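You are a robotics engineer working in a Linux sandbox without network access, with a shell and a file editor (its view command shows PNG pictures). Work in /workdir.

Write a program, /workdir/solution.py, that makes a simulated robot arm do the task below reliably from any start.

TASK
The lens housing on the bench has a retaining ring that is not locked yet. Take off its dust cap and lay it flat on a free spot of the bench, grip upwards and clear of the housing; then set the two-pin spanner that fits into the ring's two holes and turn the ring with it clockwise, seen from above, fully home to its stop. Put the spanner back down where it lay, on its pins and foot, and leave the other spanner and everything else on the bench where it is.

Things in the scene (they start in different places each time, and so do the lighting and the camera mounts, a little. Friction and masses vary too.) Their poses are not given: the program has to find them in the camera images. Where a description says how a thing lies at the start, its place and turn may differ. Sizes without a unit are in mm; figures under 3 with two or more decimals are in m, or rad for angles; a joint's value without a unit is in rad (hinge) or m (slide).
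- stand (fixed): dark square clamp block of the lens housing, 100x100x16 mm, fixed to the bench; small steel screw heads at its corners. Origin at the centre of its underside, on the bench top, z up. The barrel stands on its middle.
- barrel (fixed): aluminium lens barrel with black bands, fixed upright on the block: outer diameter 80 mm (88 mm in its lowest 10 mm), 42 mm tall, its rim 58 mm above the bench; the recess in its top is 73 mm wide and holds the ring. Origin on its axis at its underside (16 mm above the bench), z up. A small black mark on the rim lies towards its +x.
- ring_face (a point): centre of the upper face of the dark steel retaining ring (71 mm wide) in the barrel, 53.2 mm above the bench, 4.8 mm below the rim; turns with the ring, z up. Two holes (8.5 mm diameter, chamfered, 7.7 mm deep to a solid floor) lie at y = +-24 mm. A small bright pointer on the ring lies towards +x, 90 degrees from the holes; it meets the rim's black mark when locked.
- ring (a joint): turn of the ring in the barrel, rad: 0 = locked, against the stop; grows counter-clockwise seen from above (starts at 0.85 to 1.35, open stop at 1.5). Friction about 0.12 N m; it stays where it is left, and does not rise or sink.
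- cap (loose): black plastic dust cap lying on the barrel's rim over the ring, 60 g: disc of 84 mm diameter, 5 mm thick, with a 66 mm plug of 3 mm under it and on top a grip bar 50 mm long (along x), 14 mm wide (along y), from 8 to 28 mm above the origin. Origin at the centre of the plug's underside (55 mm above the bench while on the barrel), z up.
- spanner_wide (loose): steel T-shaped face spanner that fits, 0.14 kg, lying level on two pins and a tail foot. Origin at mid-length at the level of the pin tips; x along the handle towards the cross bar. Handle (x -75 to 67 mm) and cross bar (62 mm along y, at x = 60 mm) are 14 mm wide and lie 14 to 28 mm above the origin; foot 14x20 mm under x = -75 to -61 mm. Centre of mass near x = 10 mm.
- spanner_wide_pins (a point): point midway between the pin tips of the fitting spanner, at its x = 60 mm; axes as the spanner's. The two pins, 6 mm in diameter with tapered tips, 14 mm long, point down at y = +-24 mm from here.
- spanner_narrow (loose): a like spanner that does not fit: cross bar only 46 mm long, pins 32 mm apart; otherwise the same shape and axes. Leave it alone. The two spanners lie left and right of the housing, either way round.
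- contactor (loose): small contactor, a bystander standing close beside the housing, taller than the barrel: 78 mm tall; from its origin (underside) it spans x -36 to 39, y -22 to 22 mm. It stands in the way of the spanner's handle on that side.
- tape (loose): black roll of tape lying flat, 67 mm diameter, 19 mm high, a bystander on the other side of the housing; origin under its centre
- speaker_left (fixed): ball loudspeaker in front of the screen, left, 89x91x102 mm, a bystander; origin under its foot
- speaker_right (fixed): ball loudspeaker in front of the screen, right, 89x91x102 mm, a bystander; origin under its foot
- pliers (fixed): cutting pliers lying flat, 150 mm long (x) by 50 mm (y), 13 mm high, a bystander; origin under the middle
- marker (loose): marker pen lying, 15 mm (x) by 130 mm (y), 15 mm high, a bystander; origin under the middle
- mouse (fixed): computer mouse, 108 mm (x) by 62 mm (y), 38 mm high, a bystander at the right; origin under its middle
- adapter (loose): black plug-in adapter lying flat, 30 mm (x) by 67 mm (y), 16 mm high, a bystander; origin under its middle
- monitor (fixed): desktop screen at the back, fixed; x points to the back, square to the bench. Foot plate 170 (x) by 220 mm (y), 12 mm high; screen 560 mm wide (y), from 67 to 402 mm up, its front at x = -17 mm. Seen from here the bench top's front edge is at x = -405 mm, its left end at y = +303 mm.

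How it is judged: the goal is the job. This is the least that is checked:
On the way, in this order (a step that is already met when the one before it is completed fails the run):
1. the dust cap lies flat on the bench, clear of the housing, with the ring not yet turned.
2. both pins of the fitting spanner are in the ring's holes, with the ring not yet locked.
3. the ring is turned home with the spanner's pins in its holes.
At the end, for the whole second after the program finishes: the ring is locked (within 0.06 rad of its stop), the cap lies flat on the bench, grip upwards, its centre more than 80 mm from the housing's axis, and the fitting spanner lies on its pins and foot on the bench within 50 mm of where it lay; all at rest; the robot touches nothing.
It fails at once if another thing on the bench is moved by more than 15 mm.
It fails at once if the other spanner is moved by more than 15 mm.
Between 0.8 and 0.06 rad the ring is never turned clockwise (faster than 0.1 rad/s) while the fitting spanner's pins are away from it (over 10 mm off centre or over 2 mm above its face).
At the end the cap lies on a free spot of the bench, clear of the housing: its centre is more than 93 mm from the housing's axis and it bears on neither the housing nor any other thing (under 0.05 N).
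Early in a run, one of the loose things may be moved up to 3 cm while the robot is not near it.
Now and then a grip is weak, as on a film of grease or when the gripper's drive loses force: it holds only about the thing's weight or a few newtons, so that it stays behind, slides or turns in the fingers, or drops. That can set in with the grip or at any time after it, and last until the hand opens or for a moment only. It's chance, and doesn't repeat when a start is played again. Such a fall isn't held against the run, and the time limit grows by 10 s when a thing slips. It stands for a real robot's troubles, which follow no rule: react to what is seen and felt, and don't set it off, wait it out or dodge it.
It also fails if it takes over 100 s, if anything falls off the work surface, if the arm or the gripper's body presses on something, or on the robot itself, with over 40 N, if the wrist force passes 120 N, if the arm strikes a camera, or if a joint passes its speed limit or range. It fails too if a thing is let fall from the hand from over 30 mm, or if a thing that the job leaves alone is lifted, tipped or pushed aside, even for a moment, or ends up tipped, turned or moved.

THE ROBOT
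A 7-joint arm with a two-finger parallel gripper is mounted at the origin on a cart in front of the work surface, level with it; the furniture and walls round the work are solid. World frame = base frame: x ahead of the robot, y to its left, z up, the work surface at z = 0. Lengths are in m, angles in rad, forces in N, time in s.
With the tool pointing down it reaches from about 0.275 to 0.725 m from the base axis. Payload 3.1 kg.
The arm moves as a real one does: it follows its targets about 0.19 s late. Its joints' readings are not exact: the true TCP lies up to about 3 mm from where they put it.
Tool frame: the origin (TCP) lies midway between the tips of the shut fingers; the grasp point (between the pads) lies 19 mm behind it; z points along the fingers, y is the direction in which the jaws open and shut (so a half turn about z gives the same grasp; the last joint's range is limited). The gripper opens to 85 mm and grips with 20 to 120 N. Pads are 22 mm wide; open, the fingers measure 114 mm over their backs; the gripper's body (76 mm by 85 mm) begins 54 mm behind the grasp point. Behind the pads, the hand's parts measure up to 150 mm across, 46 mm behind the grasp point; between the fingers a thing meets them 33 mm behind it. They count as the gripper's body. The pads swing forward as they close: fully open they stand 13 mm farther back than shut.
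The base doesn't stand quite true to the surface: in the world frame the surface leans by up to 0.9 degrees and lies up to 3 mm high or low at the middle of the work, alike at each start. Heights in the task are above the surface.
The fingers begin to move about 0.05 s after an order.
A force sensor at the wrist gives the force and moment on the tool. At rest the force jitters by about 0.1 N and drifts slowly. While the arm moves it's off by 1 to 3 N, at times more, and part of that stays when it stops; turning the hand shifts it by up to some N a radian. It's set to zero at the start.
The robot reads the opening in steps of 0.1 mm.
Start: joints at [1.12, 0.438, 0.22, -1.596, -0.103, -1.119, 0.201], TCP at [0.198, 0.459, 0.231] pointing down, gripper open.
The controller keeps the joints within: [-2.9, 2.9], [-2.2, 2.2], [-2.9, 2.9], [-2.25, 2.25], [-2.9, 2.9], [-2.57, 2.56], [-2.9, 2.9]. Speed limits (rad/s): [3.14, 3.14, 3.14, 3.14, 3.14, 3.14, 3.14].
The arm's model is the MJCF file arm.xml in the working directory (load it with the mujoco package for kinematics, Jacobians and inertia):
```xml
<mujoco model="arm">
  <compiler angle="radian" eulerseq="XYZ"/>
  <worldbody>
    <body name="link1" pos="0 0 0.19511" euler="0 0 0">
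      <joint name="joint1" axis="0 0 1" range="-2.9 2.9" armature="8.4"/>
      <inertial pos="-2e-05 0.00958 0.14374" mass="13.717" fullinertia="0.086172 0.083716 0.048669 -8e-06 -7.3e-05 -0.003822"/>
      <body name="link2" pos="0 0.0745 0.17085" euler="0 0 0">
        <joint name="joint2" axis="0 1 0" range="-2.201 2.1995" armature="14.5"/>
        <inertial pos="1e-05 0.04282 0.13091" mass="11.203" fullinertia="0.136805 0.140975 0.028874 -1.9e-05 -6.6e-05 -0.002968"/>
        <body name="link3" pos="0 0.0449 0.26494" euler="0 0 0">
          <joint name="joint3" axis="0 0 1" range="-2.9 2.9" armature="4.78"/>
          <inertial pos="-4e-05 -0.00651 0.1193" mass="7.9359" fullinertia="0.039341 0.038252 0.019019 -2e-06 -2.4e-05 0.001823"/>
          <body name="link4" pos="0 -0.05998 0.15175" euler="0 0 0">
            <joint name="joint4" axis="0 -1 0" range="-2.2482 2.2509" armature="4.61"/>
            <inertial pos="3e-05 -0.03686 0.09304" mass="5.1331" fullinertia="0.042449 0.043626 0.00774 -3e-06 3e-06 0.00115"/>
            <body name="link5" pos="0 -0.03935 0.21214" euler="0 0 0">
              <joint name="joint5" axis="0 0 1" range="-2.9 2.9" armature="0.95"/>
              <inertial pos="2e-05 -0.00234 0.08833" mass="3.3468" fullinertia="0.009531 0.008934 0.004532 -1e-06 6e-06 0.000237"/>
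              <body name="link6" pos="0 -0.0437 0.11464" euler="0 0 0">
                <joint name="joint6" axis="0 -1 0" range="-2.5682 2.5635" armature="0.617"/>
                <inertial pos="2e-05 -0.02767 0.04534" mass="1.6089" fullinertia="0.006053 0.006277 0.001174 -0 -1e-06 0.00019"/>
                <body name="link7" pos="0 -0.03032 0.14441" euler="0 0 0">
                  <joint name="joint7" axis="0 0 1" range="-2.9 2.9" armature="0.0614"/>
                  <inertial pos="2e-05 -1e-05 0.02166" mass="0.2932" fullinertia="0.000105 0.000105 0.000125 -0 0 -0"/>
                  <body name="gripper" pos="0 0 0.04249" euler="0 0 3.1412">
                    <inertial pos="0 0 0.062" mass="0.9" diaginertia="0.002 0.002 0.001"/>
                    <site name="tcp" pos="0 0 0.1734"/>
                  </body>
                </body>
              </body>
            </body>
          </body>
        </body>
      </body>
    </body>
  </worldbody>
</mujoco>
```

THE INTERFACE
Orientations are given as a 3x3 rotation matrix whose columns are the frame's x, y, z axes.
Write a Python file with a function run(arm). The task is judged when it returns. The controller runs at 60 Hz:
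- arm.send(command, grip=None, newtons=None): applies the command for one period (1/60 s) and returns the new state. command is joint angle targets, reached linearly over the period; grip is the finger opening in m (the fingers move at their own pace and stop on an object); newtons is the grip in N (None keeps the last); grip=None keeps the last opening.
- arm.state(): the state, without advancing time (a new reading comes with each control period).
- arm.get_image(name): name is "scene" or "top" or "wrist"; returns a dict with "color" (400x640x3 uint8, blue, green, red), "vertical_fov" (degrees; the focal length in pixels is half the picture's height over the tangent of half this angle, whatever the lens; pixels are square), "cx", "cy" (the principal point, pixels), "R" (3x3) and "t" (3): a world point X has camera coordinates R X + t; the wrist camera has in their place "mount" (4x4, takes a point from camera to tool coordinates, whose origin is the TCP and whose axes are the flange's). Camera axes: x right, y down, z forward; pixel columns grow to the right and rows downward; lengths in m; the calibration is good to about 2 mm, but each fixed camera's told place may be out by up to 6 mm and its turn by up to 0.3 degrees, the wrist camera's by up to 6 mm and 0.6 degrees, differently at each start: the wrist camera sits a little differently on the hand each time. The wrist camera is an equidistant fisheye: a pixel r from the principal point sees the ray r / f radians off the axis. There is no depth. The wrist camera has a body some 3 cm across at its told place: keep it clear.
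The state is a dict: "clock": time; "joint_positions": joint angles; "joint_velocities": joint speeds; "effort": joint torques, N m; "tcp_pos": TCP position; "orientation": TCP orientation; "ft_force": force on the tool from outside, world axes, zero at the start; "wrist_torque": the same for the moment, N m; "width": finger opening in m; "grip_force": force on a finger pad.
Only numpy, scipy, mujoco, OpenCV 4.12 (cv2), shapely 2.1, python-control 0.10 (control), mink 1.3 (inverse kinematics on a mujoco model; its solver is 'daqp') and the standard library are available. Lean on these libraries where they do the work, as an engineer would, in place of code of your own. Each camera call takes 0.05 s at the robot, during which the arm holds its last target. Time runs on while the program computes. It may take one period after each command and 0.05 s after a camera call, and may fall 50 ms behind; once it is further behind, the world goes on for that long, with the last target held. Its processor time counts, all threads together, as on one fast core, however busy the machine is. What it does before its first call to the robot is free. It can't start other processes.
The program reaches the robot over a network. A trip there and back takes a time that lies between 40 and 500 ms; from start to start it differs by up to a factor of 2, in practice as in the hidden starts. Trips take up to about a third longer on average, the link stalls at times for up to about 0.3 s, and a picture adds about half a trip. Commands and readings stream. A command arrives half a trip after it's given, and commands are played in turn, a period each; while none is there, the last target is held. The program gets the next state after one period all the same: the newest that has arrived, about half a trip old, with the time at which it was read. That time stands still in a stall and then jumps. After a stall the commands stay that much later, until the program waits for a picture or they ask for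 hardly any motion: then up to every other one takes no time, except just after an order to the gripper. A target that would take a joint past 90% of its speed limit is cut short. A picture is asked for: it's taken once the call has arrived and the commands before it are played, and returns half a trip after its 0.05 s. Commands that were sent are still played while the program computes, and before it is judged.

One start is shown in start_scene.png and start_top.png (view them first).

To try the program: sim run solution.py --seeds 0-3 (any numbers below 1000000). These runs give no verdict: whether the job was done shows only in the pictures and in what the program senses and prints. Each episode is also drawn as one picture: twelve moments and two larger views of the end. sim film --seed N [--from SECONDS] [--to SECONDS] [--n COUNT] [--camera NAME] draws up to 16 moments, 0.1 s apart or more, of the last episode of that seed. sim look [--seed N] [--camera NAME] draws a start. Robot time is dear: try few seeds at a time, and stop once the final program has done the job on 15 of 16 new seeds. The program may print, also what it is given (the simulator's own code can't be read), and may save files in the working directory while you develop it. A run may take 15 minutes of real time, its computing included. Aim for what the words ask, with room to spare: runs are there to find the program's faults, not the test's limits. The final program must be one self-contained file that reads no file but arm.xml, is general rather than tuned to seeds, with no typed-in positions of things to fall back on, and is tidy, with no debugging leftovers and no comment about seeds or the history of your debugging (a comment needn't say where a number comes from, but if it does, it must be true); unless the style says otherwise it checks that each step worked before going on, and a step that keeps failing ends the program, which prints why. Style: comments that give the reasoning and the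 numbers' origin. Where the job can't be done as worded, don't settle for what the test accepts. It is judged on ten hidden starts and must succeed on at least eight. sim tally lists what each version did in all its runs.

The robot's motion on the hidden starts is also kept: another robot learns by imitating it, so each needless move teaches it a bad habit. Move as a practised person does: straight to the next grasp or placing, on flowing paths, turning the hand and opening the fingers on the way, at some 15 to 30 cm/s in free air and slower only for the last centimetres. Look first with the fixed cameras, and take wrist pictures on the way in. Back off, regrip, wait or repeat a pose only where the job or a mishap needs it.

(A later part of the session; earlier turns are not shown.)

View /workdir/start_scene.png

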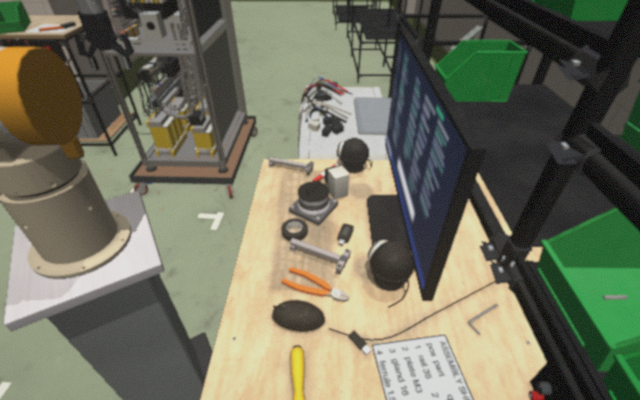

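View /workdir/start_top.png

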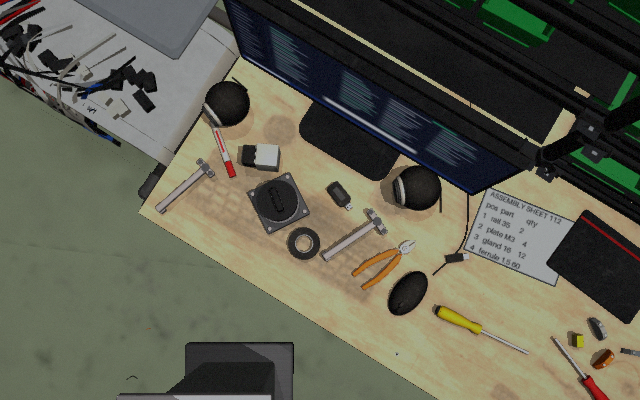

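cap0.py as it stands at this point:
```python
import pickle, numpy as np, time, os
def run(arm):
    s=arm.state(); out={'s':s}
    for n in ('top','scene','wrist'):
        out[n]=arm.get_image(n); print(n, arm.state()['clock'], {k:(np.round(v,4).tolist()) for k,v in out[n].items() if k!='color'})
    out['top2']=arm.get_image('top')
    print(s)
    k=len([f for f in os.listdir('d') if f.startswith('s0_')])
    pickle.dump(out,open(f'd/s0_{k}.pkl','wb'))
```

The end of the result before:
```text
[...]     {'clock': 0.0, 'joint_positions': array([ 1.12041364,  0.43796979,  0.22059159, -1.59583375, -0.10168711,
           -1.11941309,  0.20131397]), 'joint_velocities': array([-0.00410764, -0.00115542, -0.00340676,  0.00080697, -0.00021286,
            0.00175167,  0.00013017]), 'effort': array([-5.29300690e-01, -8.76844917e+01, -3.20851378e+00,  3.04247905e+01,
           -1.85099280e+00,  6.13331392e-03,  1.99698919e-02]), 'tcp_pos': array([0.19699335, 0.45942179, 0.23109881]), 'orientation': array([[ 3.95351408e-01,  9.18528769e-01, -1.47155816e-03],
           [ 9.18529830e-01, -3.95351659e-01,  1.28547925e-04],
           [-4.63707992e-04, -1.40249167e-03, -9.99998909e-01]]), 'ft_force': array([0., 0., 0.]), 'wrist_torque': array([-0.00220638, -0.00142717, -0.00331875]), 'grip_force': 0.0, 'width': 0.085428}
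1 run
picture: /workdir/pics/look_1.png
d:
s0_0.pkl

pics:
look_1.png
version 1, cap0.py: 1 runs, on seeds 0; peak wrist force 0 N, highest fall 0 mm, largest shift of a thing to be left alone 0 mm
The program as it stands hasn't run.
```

```bash
cd /workdir; for s in 2 3 4 5; do sim look --seed $s --camera top; done; ls pics; cat > v.py <<'E'
import pickle,cv2,numpy as np
d=pickle.load(open('d/s0_0.pkl','rb'))
cv2.imwrite('a.png',cv2.resize(d['top']['color'][50:350,110:470],None,fx=3.5,fy=3.5,interpolation=cv2.INTER_CUBIC))
cv2.imwrite('b.png',np.vstack([d['wrist']['color'],d['scene']['color']]))
ims=[cv2.imread(f'pics/look_{i}.png') for i in (1,2,3,4)]
print(ims[0].shape)
cv2.imwrite('c.png',np.vstack([np.hstack(ims[:2]),np.hstack(ims[2:])]))
E
python v.py
```

View /workdir/a.png

View /workdir/b.png

View /workdir/c.png

```text
picture: /workdir/pics/look_2.png
picture: /workdir/pics/look_3.png
picture: /workdir/pics/look_4.png
picture: /workdir/pics/look_5.png
look_1.png
look_2.png
look_3.png
look_4.png
look_5.png
(400, 640, 3)
```

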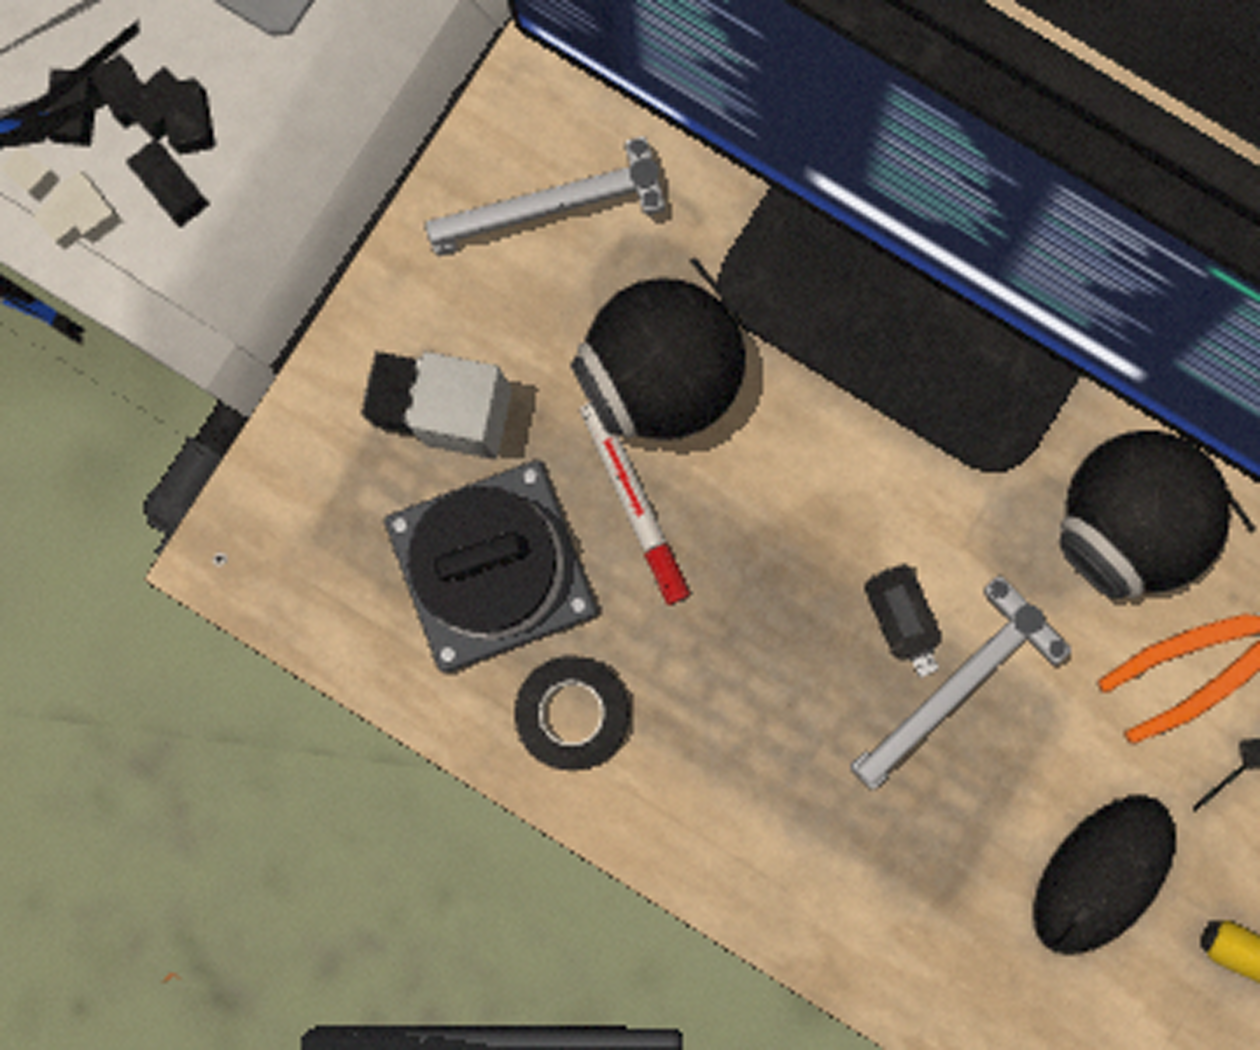

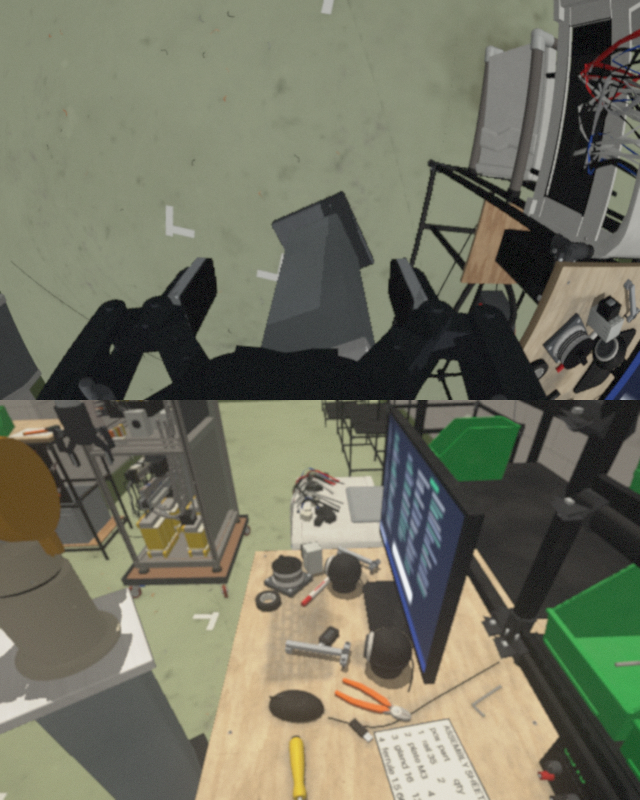

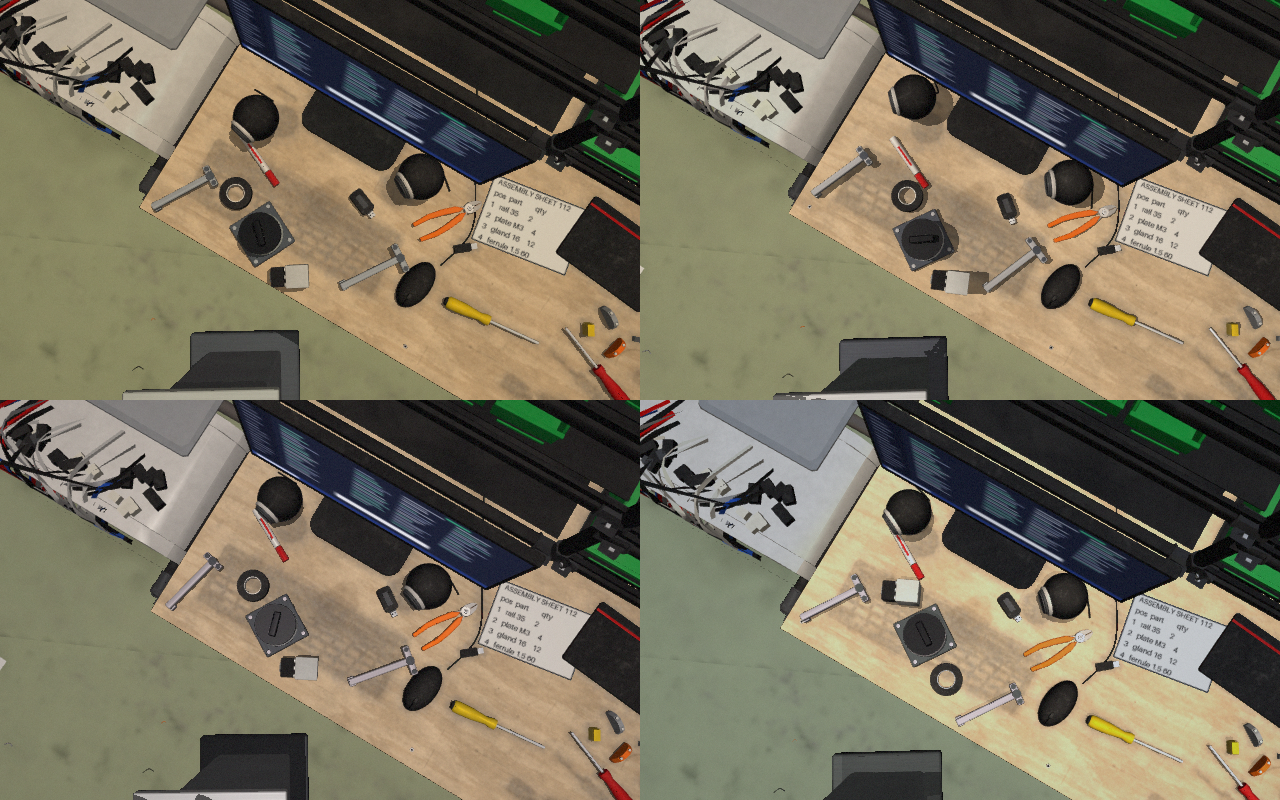

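```bash
cd /workdir; for s in $(seq 6 25); do sim look --seed $s --camera top >/dev/null; done; cat > v.py <<'E'
import pickle,cv2,numpy as np
ims=[cv2.imread(f'pics/look_{i}.png')[40:360,100:500] for i in range(6,26)]
cv2.imwrite('c.png',np.vstack([np.hstack(ims[i:i+4]) for i in range(0,20,4)]))
E
python v.py
```

View /workdir/c.png

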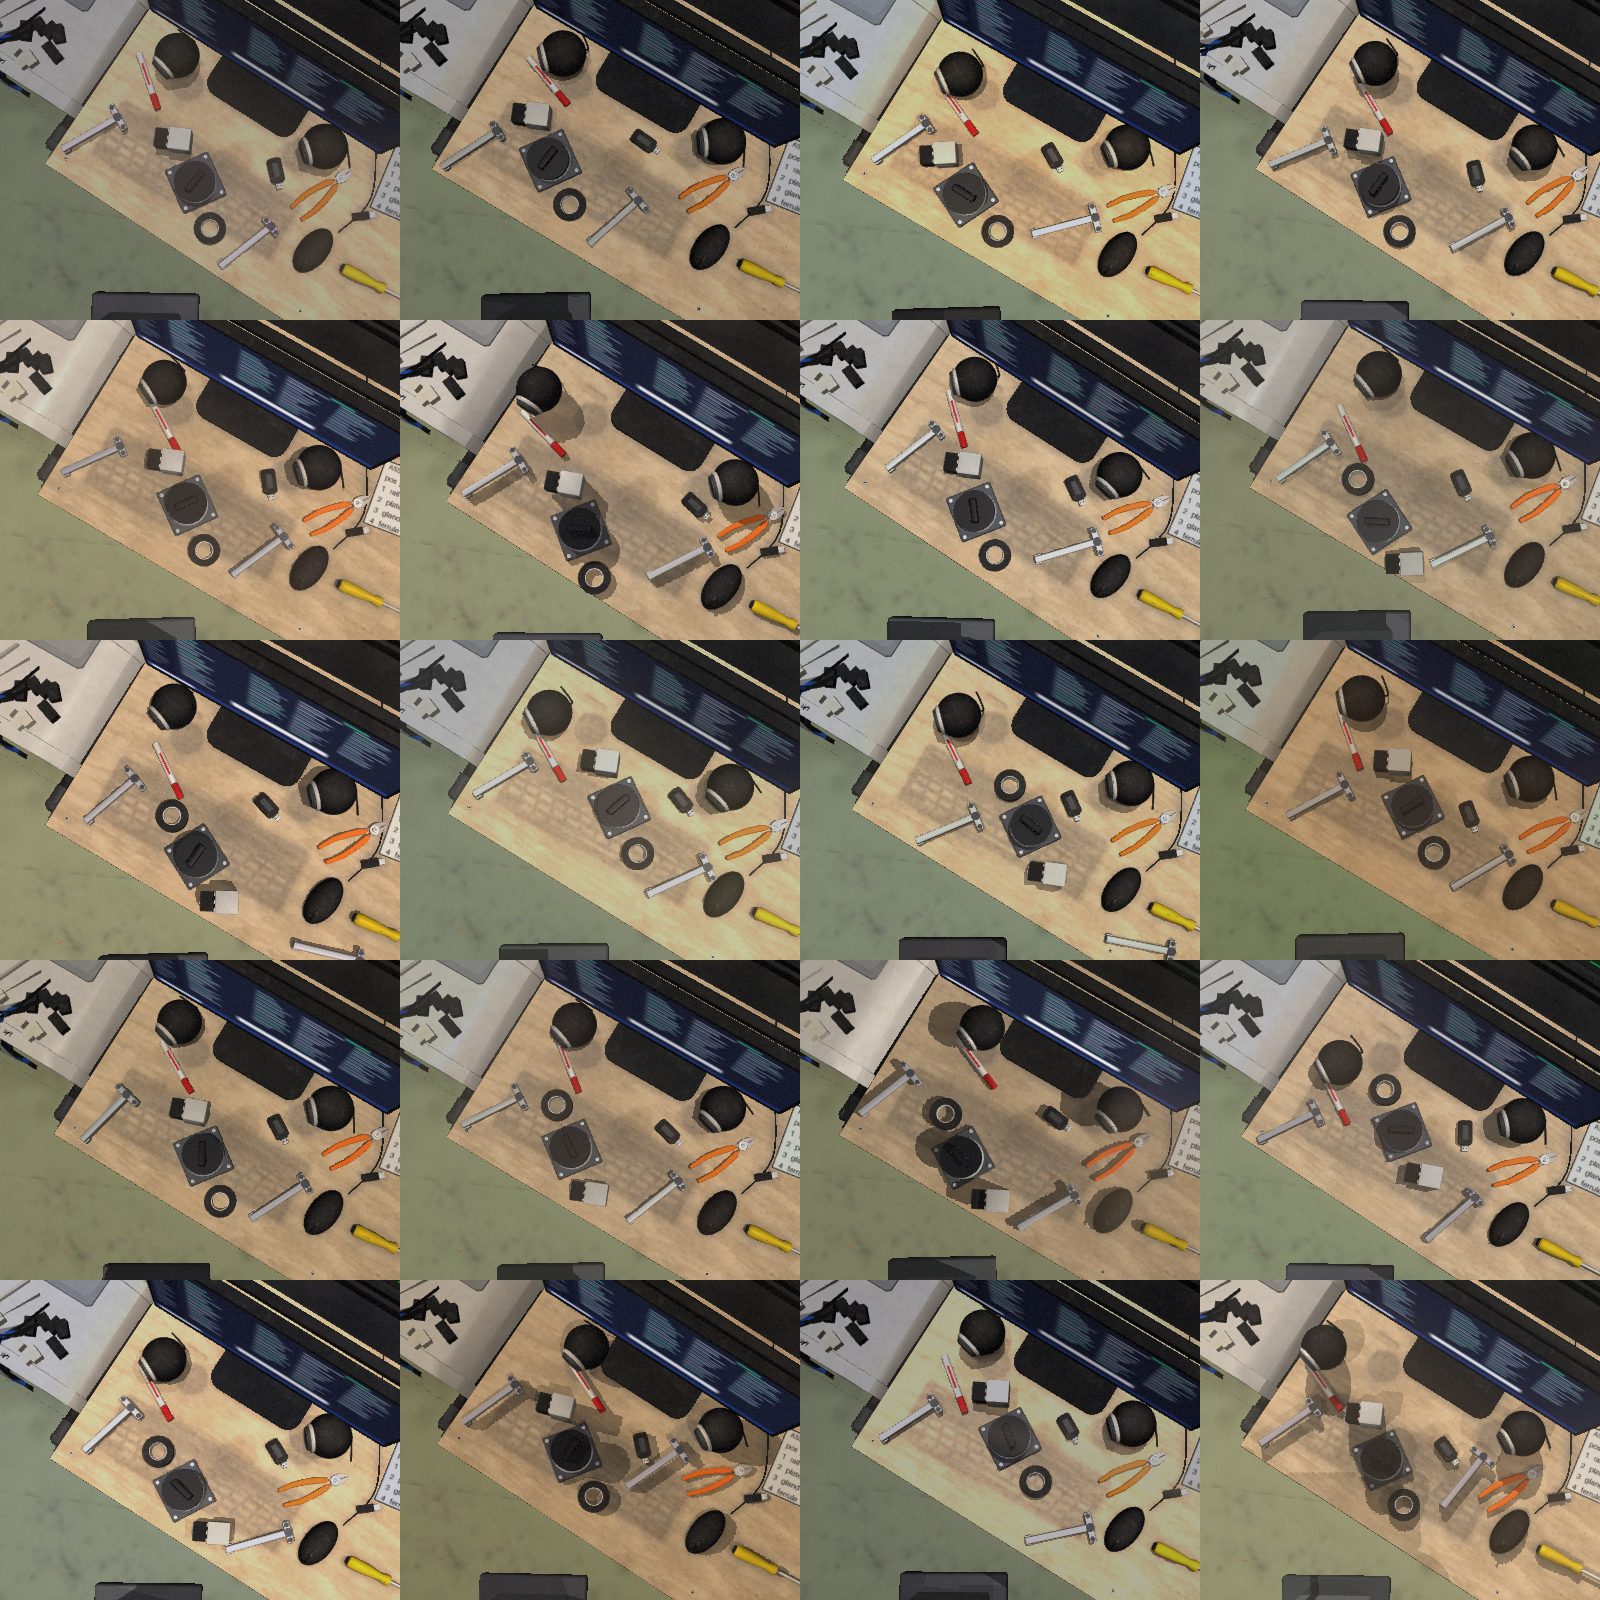

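```bash
cd /workdir; cat > cap0.py <<'E'
import pickle, numpy as np, time, os
def run(arm):
    s=arm.state(); out={'s':s}
    for n in ('top','scene','wrist'):
        out[n]=arm.get_image(n)
    print(arm.state()['clock'], np.round(out['wrist']['mount'][:3,3],4), np.round(out['wrist']['mount'][:3,2],4),out['wrist']['vertical_fov'],out['wrist']['cx'],out['wrist']['cy'], np.round(-out['top']['R'].T@out['top']['t'],3))
    pickle.dump(out,open('d/s0_%d.pkl'%(hash(out['top']['t'].tobytes())%10**8),'wb'))
E
for s in 1 2 3 6 8 11 13 14 16 17 20 22 23 25; do sim run cap0.py --seeds $s | grep -A1 printed | tail -1; f=$(ls -t d/s0_* | head -1); mv $f d/st_$s.pkl; done; mv d/s0_0.pkl d/st_0.pkl; ls d pics
```

```text
    0.875 [ 0.0747  0.014  -0.1424] [-2.910e-01 -7.000e-04  9.567e-01] 65.70646984690485 326.5732593440993 197.72418707761307 [ 0.425 -0.229  1.366]
    0.7417 [ 0.0747  0.014  -0.1424] [-2.910e-01 -7.000e-04  9.567e-01] 65.70646984690485 326.5732593440993 197.72418707761307 [ 0.411 -0.237  1.395]
    1.0583 [ 0.0747  0.014  -0.1424] [-2.910e-01 -7.000e-04  9.567e-01] 65.70646984690485 326.5732593440993 197.72418707761307 [ 0.427 -0.237  1.39 ]
    0.7833 [ 0.0747  0.014  -0.1424] [-2.910e-01 -7.000e-04  9.567e-01] 65.70646984690485 326.5732593440993 197.72418707761307 [ 0.41  -0.249  1.393]
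    0.875 [ 0.0747  0.014  -0.1424] [-2.910e-01 -7.000e-04  9.567e-01] 65.70646984690485 326.5732593440993 197.72418707761307 [ 0.401 -0.224  1.384]
    1.0667 [ 0.0747  0.014  -0.1424] [-2.910e-01 -7.000e-04  9.567e-01] 65.70646984690485 326.5732593440993 197.72418707761307 [ 0.403 -0.232  1.364]
    1.1833 [ 0.0747  0.014  -0.1424] [-2.910e-01 -7.000e-04  9.567e-01] 65.70646984690485 326.5732593440993 197.72418707761307 [ 0.425 -0.245  1.372]
    0.7417 [ 0.0747  0.014  -0.1424] [-2.910e-01 -7.000e-04  9.567e-01] 65.70646984690485 326.5732593440993 197.72418707761307 [ 0.401 -0.235  1.364]
    1.0 [ 0.0747  0.014  -0.1424] [-2.910e-01 -7.000e-04  9.567e-01] 65.70646984690485 326.5732593440993 197.72418707761307 [ 0.399 -0.236  1.395]
    0.6917 [ 0.0747  0.014  -0.1424] [-2.910e-01 -7.000e-04  9.567e-01] 65.70646984690485 326.5732593440993 197.72418707761307 [ 0.422 -0.223  1.361]
    0.9833 [ 0.0747  0.014  -0.1424] [-2.910e-01 -7.000e-04  9.567e-01] 65.70646984690485 326.5732593440993 197.72418707761307 [ 0.432 -0.224  1.39 ]
    0.9 [ 0.0747  0.014  -0.1424] [-2.910e-01 -7.000e-04  9.567e-01] 65.70646984690485 326.5732593440993 197.72418707761307 [ 0.428 -0.238  1.4  ]
    0.7917 [ 0.0747  0.014  -0.1424] [-2.910e-01 -7.000e-04  9.567e-01] 65.70646984690485 326.5732593440993 197.72418707761307 [ 0.409 -0.23   1.393]
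    0.775 [ 0.0747  0.014  -0.1424] [-2.910e-01 -7.000e-04  9.567e-01] 65.70646984690485 326.5732593440993 197.72418707761307 [ 0.407 -0.219  1.387]
d:
st_0.pkl
st_1.pkl
st_11.pkl
st_13.pkl
st_14.pkl
st_16.pkl
st_17.pkl
st_2.pkl
st_20.pkl
st_22.pkl
st_23.pkl
st_25.pkl
st_3.pkl
st_6.pkl
st_8.pkl

pics:
look_1.png
look_10.png
look_11.png
look_12.png
look_13.png
look_14.png
look_15.png
look_16.png
look_17.png
look_18.png
look_19.png
look_2.png
look_20.png
look_21.png
look_22.png
look_23.png
look_24.png
look_25.png
look_3.png
look_4.png
look_5.png
look_6.png
look_7.png
look_8.png
look_9.png
```

```bash
cd /workdir; cat > u.py <<'E'
import pickle,cv2,numpy as np,glob
SE=[0,1,2,3,6,8,11,13,14,16,17,20,22,23,25]
def ld(s): return pickle.load(open(f'd/st_{s}.pkl','rb'))
def proj(im,X):
    f=200/np.tan(np.radians(im['vertical_fov'])/2); P=X@im['R'].T+im['t']
    return np.stack([im['cx']+f*P[...,0]/P[...,2],im['cy']+f*P[...,1]/P[...,2]],-1)
def ortho(im,z,x0,x1,y0,y1,r):
    xs=np.arange(x1,x0,-r);ys=np.arange(y1,y0,-r)
    X,Y=np.meshgrid(xs,ys,indexing='ij'); uv=proj(im,np.stack([X,Y,X*0+z],-1)).astype(np.float32)
    return cv2.remap(im['color'],uv[...,0],uv[...,1],cv2.INTER_CUBIC)
def grid(ims,n):
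    ims=list(ims)
    while len(ims)%n: ims.append(ims[0]*0)
    return np.vstack([np.hstack(ims[i:i+n]) for i in range(0,len(ims),n)])
E
cat > v.py <<'E'
from u import *
ims=[]
for s in SE[:6]:
    o=ortho(ld(s)['top'],0.0,0.1,0.9,-0.6,0.2,0.00125)
    for k in range(0,640,80): o[k,::4]=(255,0,0); o[::4,k]=(255,0,0)
    ims.append(o)
cv2.imwrite('a.png',grid(ims,3))
cv2.imwrite('b.png',grid([ld(s)['wrist']['color'][220:400,100:540] for s in SE],3))
E
python v.py
```

View /workdir/a.png

View /workdir/b.png

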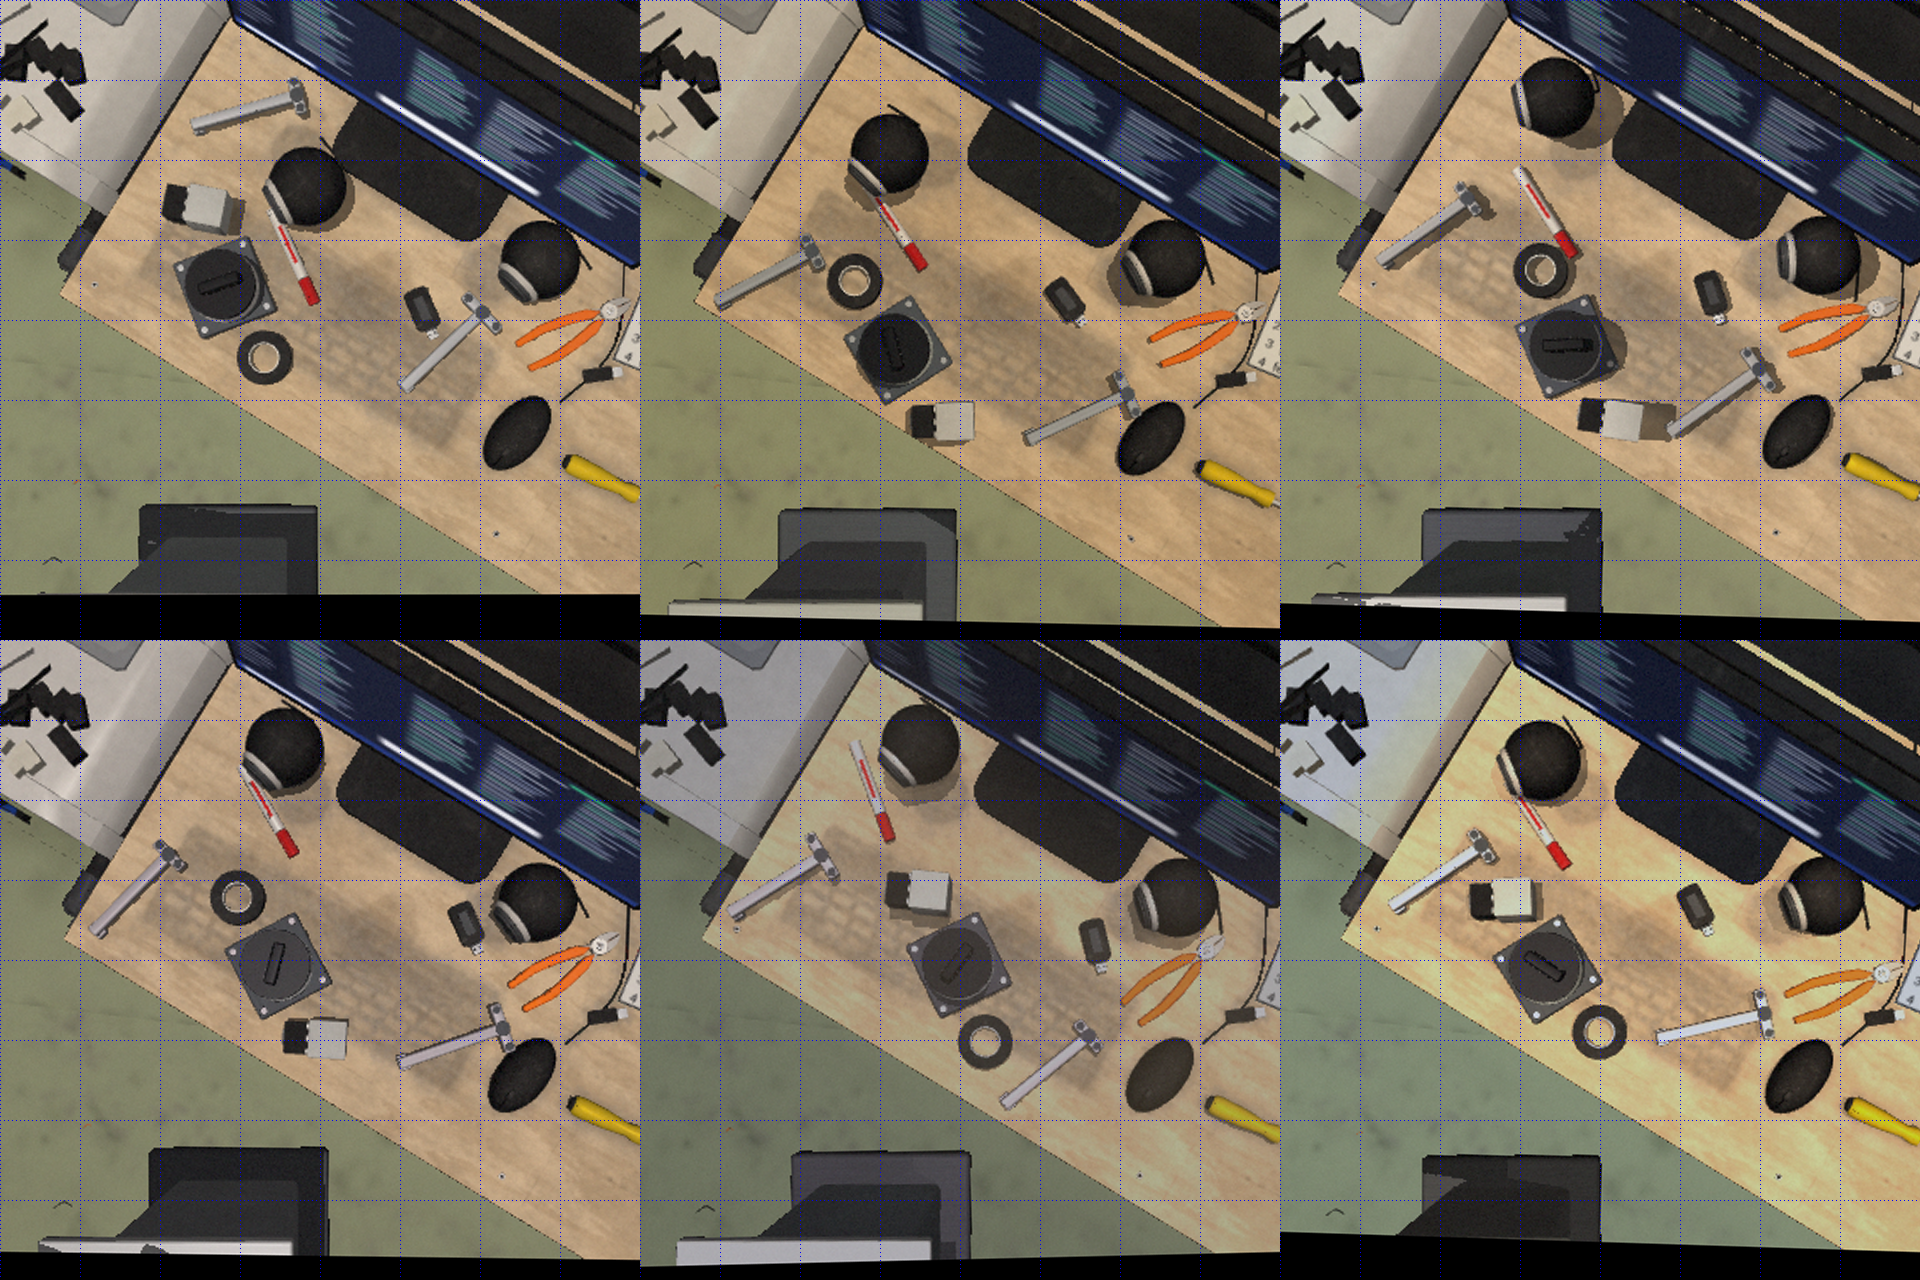

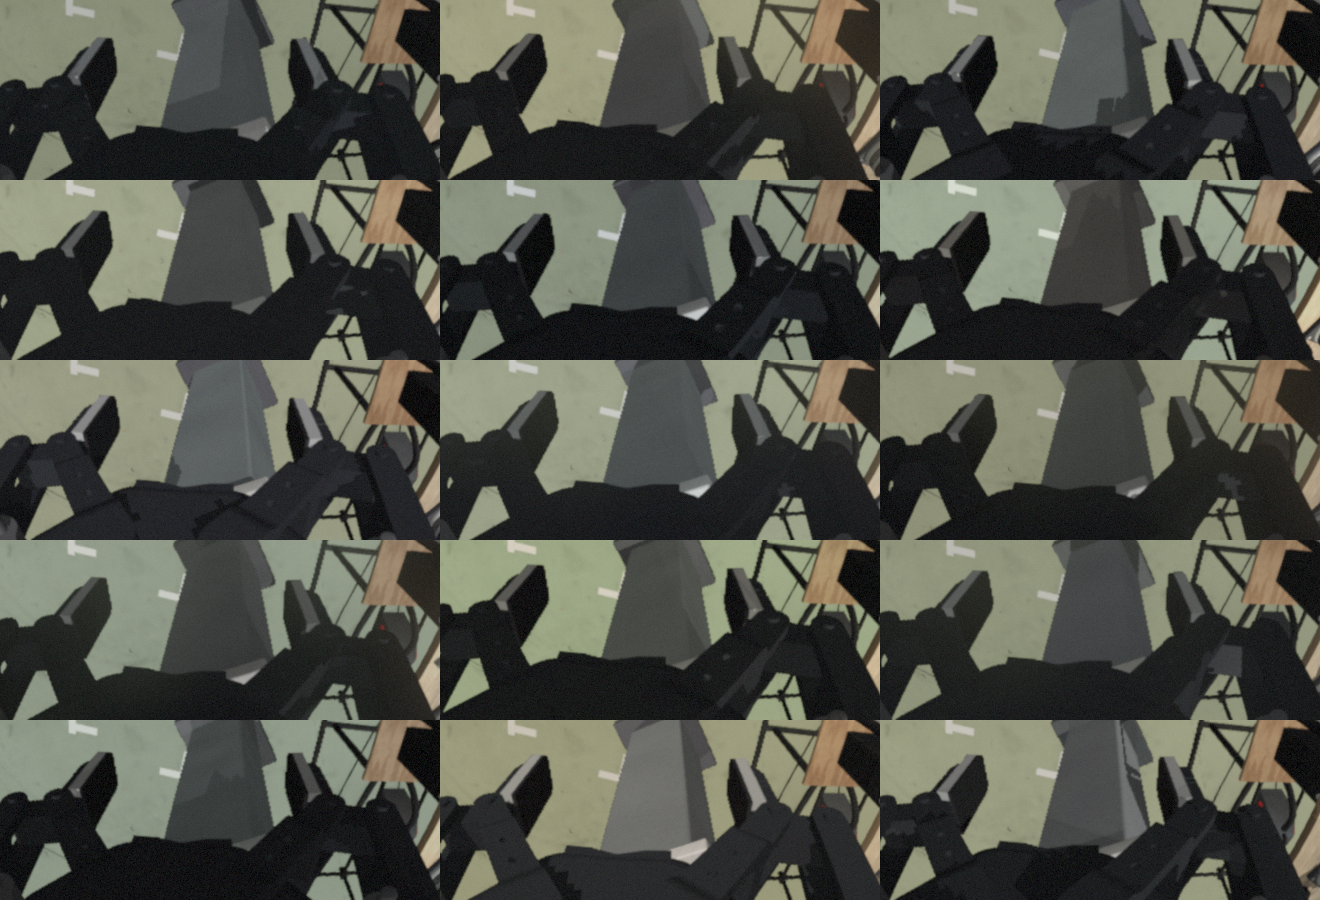

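```bash
cd /workdir; cat > v.py <<'E'
from u import *
A=[];B=[]
for s in [0,6,8,11,17,22,23,25]:
    o=ortho(ld(s)['top'],0.0,0.1,0.9,-0.65,0.2,0.002)
    f=cv2.GaussianBlur(o.astype(np.float32),(0,0),0.8)+4
    l=np.log(f); rb=l[...,2]-l[...,0]; rg=l[...,2]-l[...,1]
    A.append(np.vstack([o,cv2.applyColorMap(np.clip((rb+.2)*200,0,255).astype(np.uint8),cv2.COLORMAP_TURBO),cv2.applyColorMap(np.clip((rg+.2)*350,0,255).astype(np.uint8),cv2.COLORMAP_TURBO)]))
cv2.imwrite('a.png',grid(A[:4],4));cv2.imwrite('b.png',grid(A[4:],4))
E
python v.py
```

View /workdir/a.png

View /workdir/b.png

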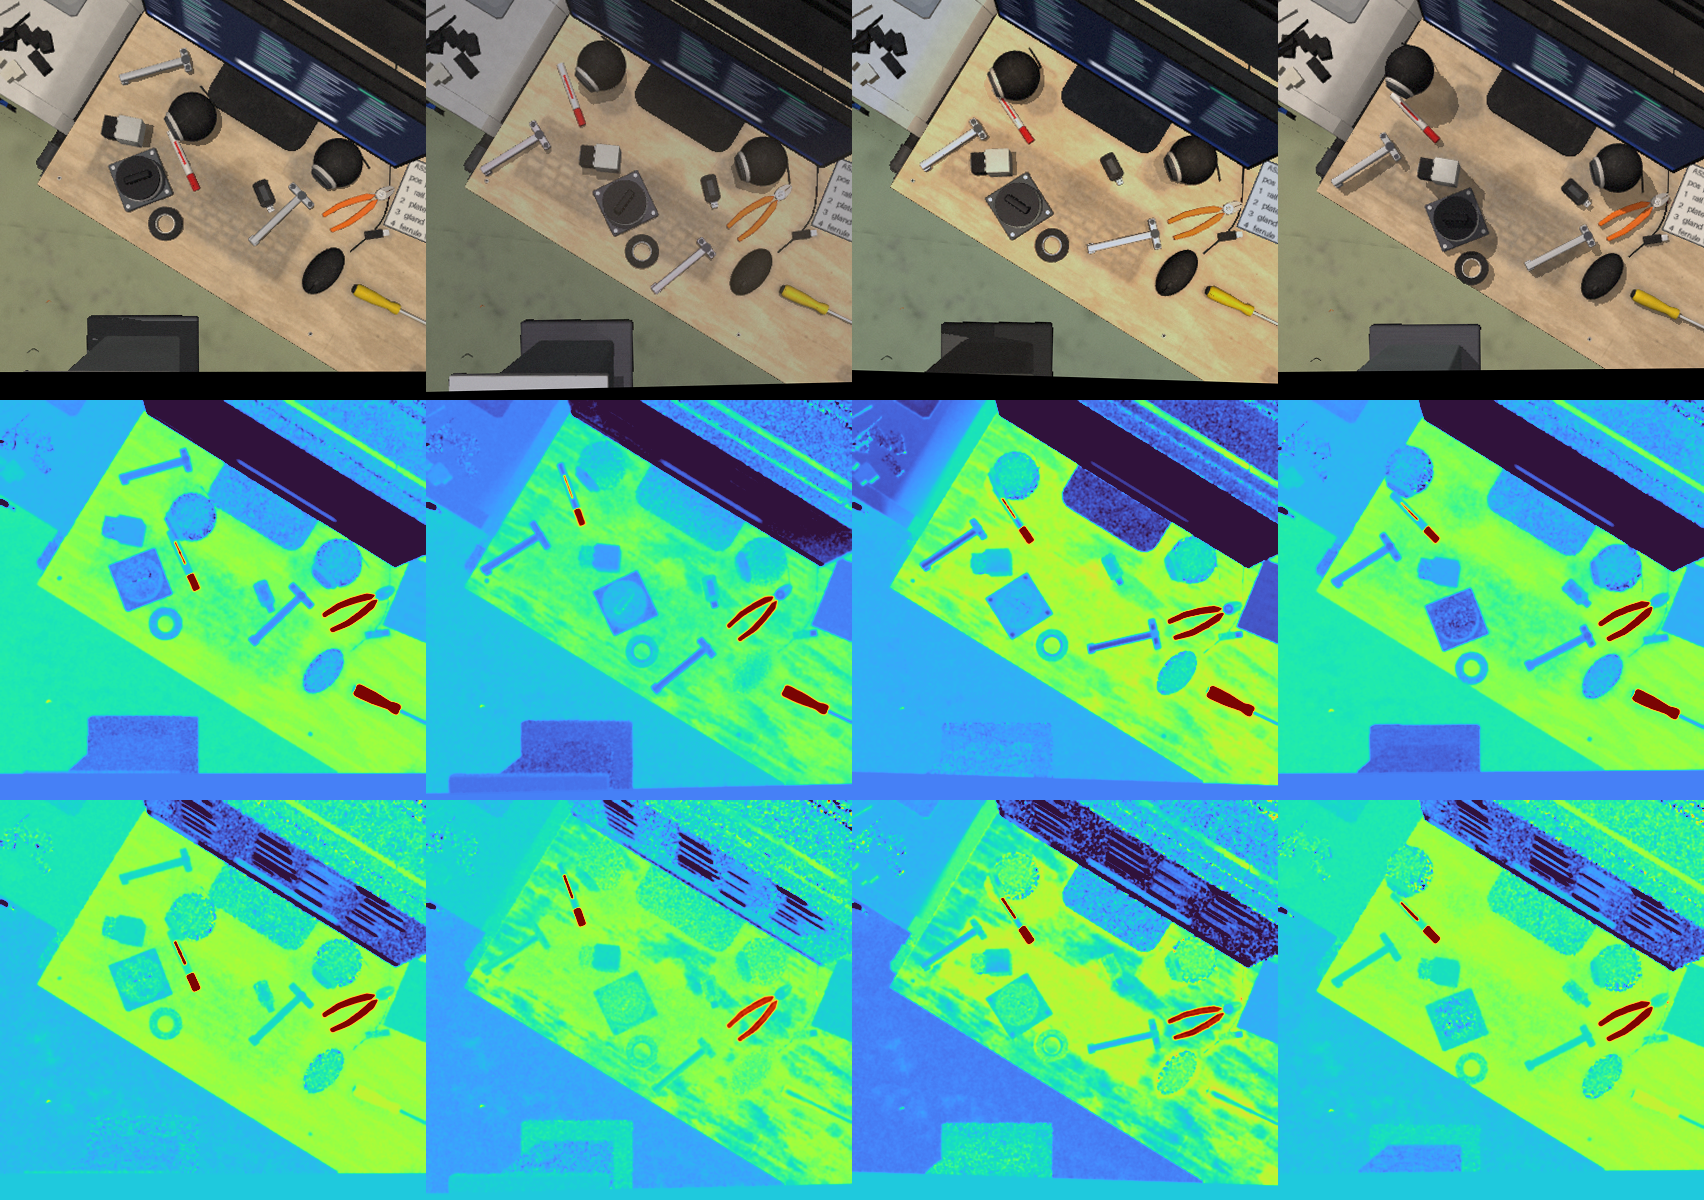

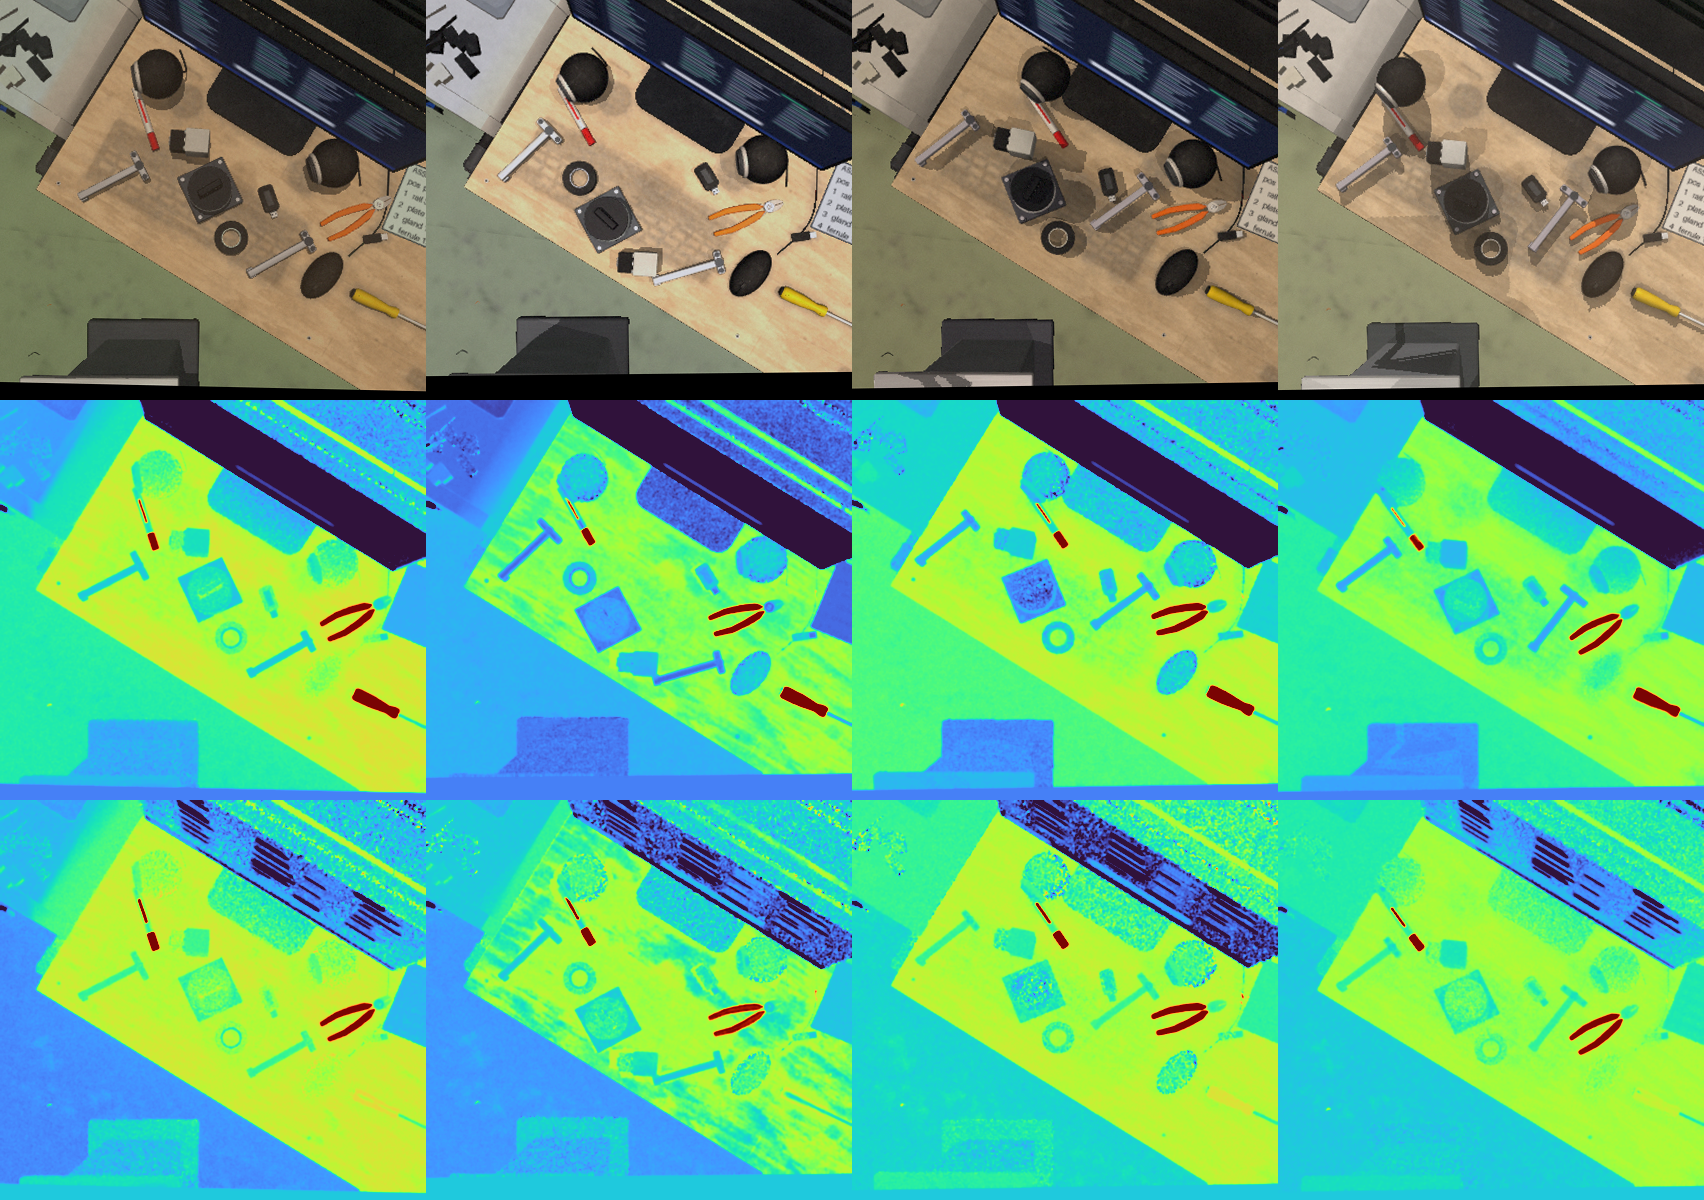

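```bash
cd /workdir; cat > core.py <<'E'
import numpy as np, mujoco, mink, cv2, pickle, time
from scipy.spatial.transform import Rotation
DT=1/60
def down(yaw):
    c,s=np.cos(yaw),np.sin(yaw)
    return np.array([[c,s,0],[s,-c,0],[0,0,-1.]])
class Kin:
    def __init__(s):
        s.m=mujoco.MjModel.from_xml_path('arm.xml'); s.c=mink.Configuration(s.m)
        s.t=mink.FrameTask('tcp','site',1.,0.5); s.p=mink.PostureTask(s.m,cost=np.array([0,0,1,0,0,0,0])*1e-2)
    def ik(s,q,p,yaw,j3,n=2):
        s.c.update(q); s.t.set_target(mink.SE3.from_rotation_and_translation(mink.SO3.from_matrix(down(yaw)),np.array(p,float)))
        qq=np.zeros(7);qq[2]=j3; s.p.set_target(qq)
        for _ in range(n):
            s.c.integrate_inplace(mink.solve_ik(s.c,[s.t,s.p],1.,'daqp',1e-8,limits=[]),1.)
        return s.c.q.copy()
class Bot:
    def __init__(s,arm):
        s.k=Kin(); s.arm=arm; st=arm.state(); s.q=st['joint_positions'].copy(); s.log=[]; s.pics=[]
        R=st['orientation']; s.x=np.r_[st['tcp_pos'],np.arctan2(R[1,0],R[0,0]),s.q[2]]; s.st=st
    def step(s,x,**k):
        s.x=np.array(x,float); s.q=s.k.ik(s.q,x[:3],x[3],x[4],1); s.st=s.arm.send(s.q,**k); s.log.append((s.x,s.st))
    def go(s,x,T,**k):
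        x=np.r_[x,0.][:5]; a=s.x.copy()
        for u in np.arange(1,int(T*60)+1)/int(T*60): s.step(a+(x-a)*u**3*(10-15*u+6*u*u),**k)
    def hold(s,T,**k):
        for _ in range(int(T*60)): s.step(s.x,**k)
    def pic(s,n='wrist',tag=''):
        t=s.st['clock']; im=s.arm.get_image(n); s.st=s.arm.state(); s.pics.append((tag,im,s.st,s.x.copy(),t)); return im
E
cat > t.py <<'E'
from core import *
k=Kin(); q0=np.array([1.12,0.438,0.22,-1.596,-0.103,-1.119,0.201])
for p in ([0.46,-0.12,0.06],[0.54,-0.08,.06],[0.2,-0.5,.01],[0.73,-.1,.01]):
  for j3 in (0,-0.5,0.5):
    q=q0.copy()
    for u in np.linspace(0,1,100):
        q=k.ik(q,np.array([.198,.459,.231])*(1-u)+u*np.array(p),1.16*(1-u)+u*-2.9,0.22*(1-u)+j3*u)
    print(p,j3,np.round(q,2),np.round(k.c.data.xpos[4],2),np.round(k.c.data.xpos[6],2))
t=time.time()
for i in range(100):k.ik(q,p,-2.9,.5,1)
print((time.time()-t)*10,'ms')
E
python t.py
```

```text
[0.46, -0.12, 0.06] 0 [-0.14  0.72 -0.   -1.77  0.   -0.65  2.76] [0.28 0.02 0.68] [ 0.46 -0.09  0.42]
[0.46, -0.12, 0.06] -0.5 [ 0.13  0.95 -0.5  -1.53  0.57 -0.81  2.31] [0.31 0.11 0.63] [ 0.48 -0.09  0.42]
[0.46, -0.12, 0.06] 0.5 [-0.52  0.6   0.5  -2.03 -0.47 -0.63  3.2 ] [ 0.26 -0.07  0.69] [ 0.45 -0.09  0.42]
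[0.54, -0.08, 0.06] 0 [-0.05  0.83 -0.   -1.51  0.   -0.8   2.85] [0.31 0.04 0.65] [ 0.54 -0.05  0.42]
[0.54, -0.08, 0.06] -0.5 [ 0.19  1.06 -0.5  -1.27  0.54 -0.94  2.48] [0.33 0.13 0.6 ] [ 0.55 -0.05  0.42]
[0.54, -0.08, 0.06] 0.5 [-0.39  0.71  0.5  -1.76 -0.46 -0.79  3.24] [ 0.3  -0.05  0.66] [ 0.53 -0.05  0.42]
[0.2, -0.5, 0.01] 0 [-1.09  0.91  0.   -1.55 -0.   -0.69  1.81] [ 0.2  -0.26  0.62] [ 0.23 -0.49  0.37]
[0.2, -0.5, 0.01] -0.5 [-0.85  1.14 -0.5  -1.3   0.61 -0.86  1.39] [ 0.29 -0.23  0.57] [ 0.23 -0.5   0.37]
[0.2, -0.5, 0.01] 0.5 [-1.44  0.79  0.5  -1.82 -0.58 -0.68  2.29] [ 0.11 -0.31  0.64] [ 0.22 -0.48  0.37]
[0.73, -0.1, 0.01] 0 [-0.06  1.43  0.   -0.31 -0.   -1.4   2.84] [0.42 0.03 0.42] [ 0.73 -0.07  0.37]
[0.73, -0.1, 0.01] -0.5 [-0.05  1.57 -0.5  -0.16  0.51 -1.44  2.78] [0.42 0.05 0.4 ] [ 0.73 -0.07  0.37]
[0.73, -0.1, 0.01] 0.5 [-0.21  1.25  0.5  -0.64 -0.49 -1.32  2.99] [ 0.41 -0.02  0.47] [ 0.73 -0.07  0.37]
0.15804052352905273 ms
```

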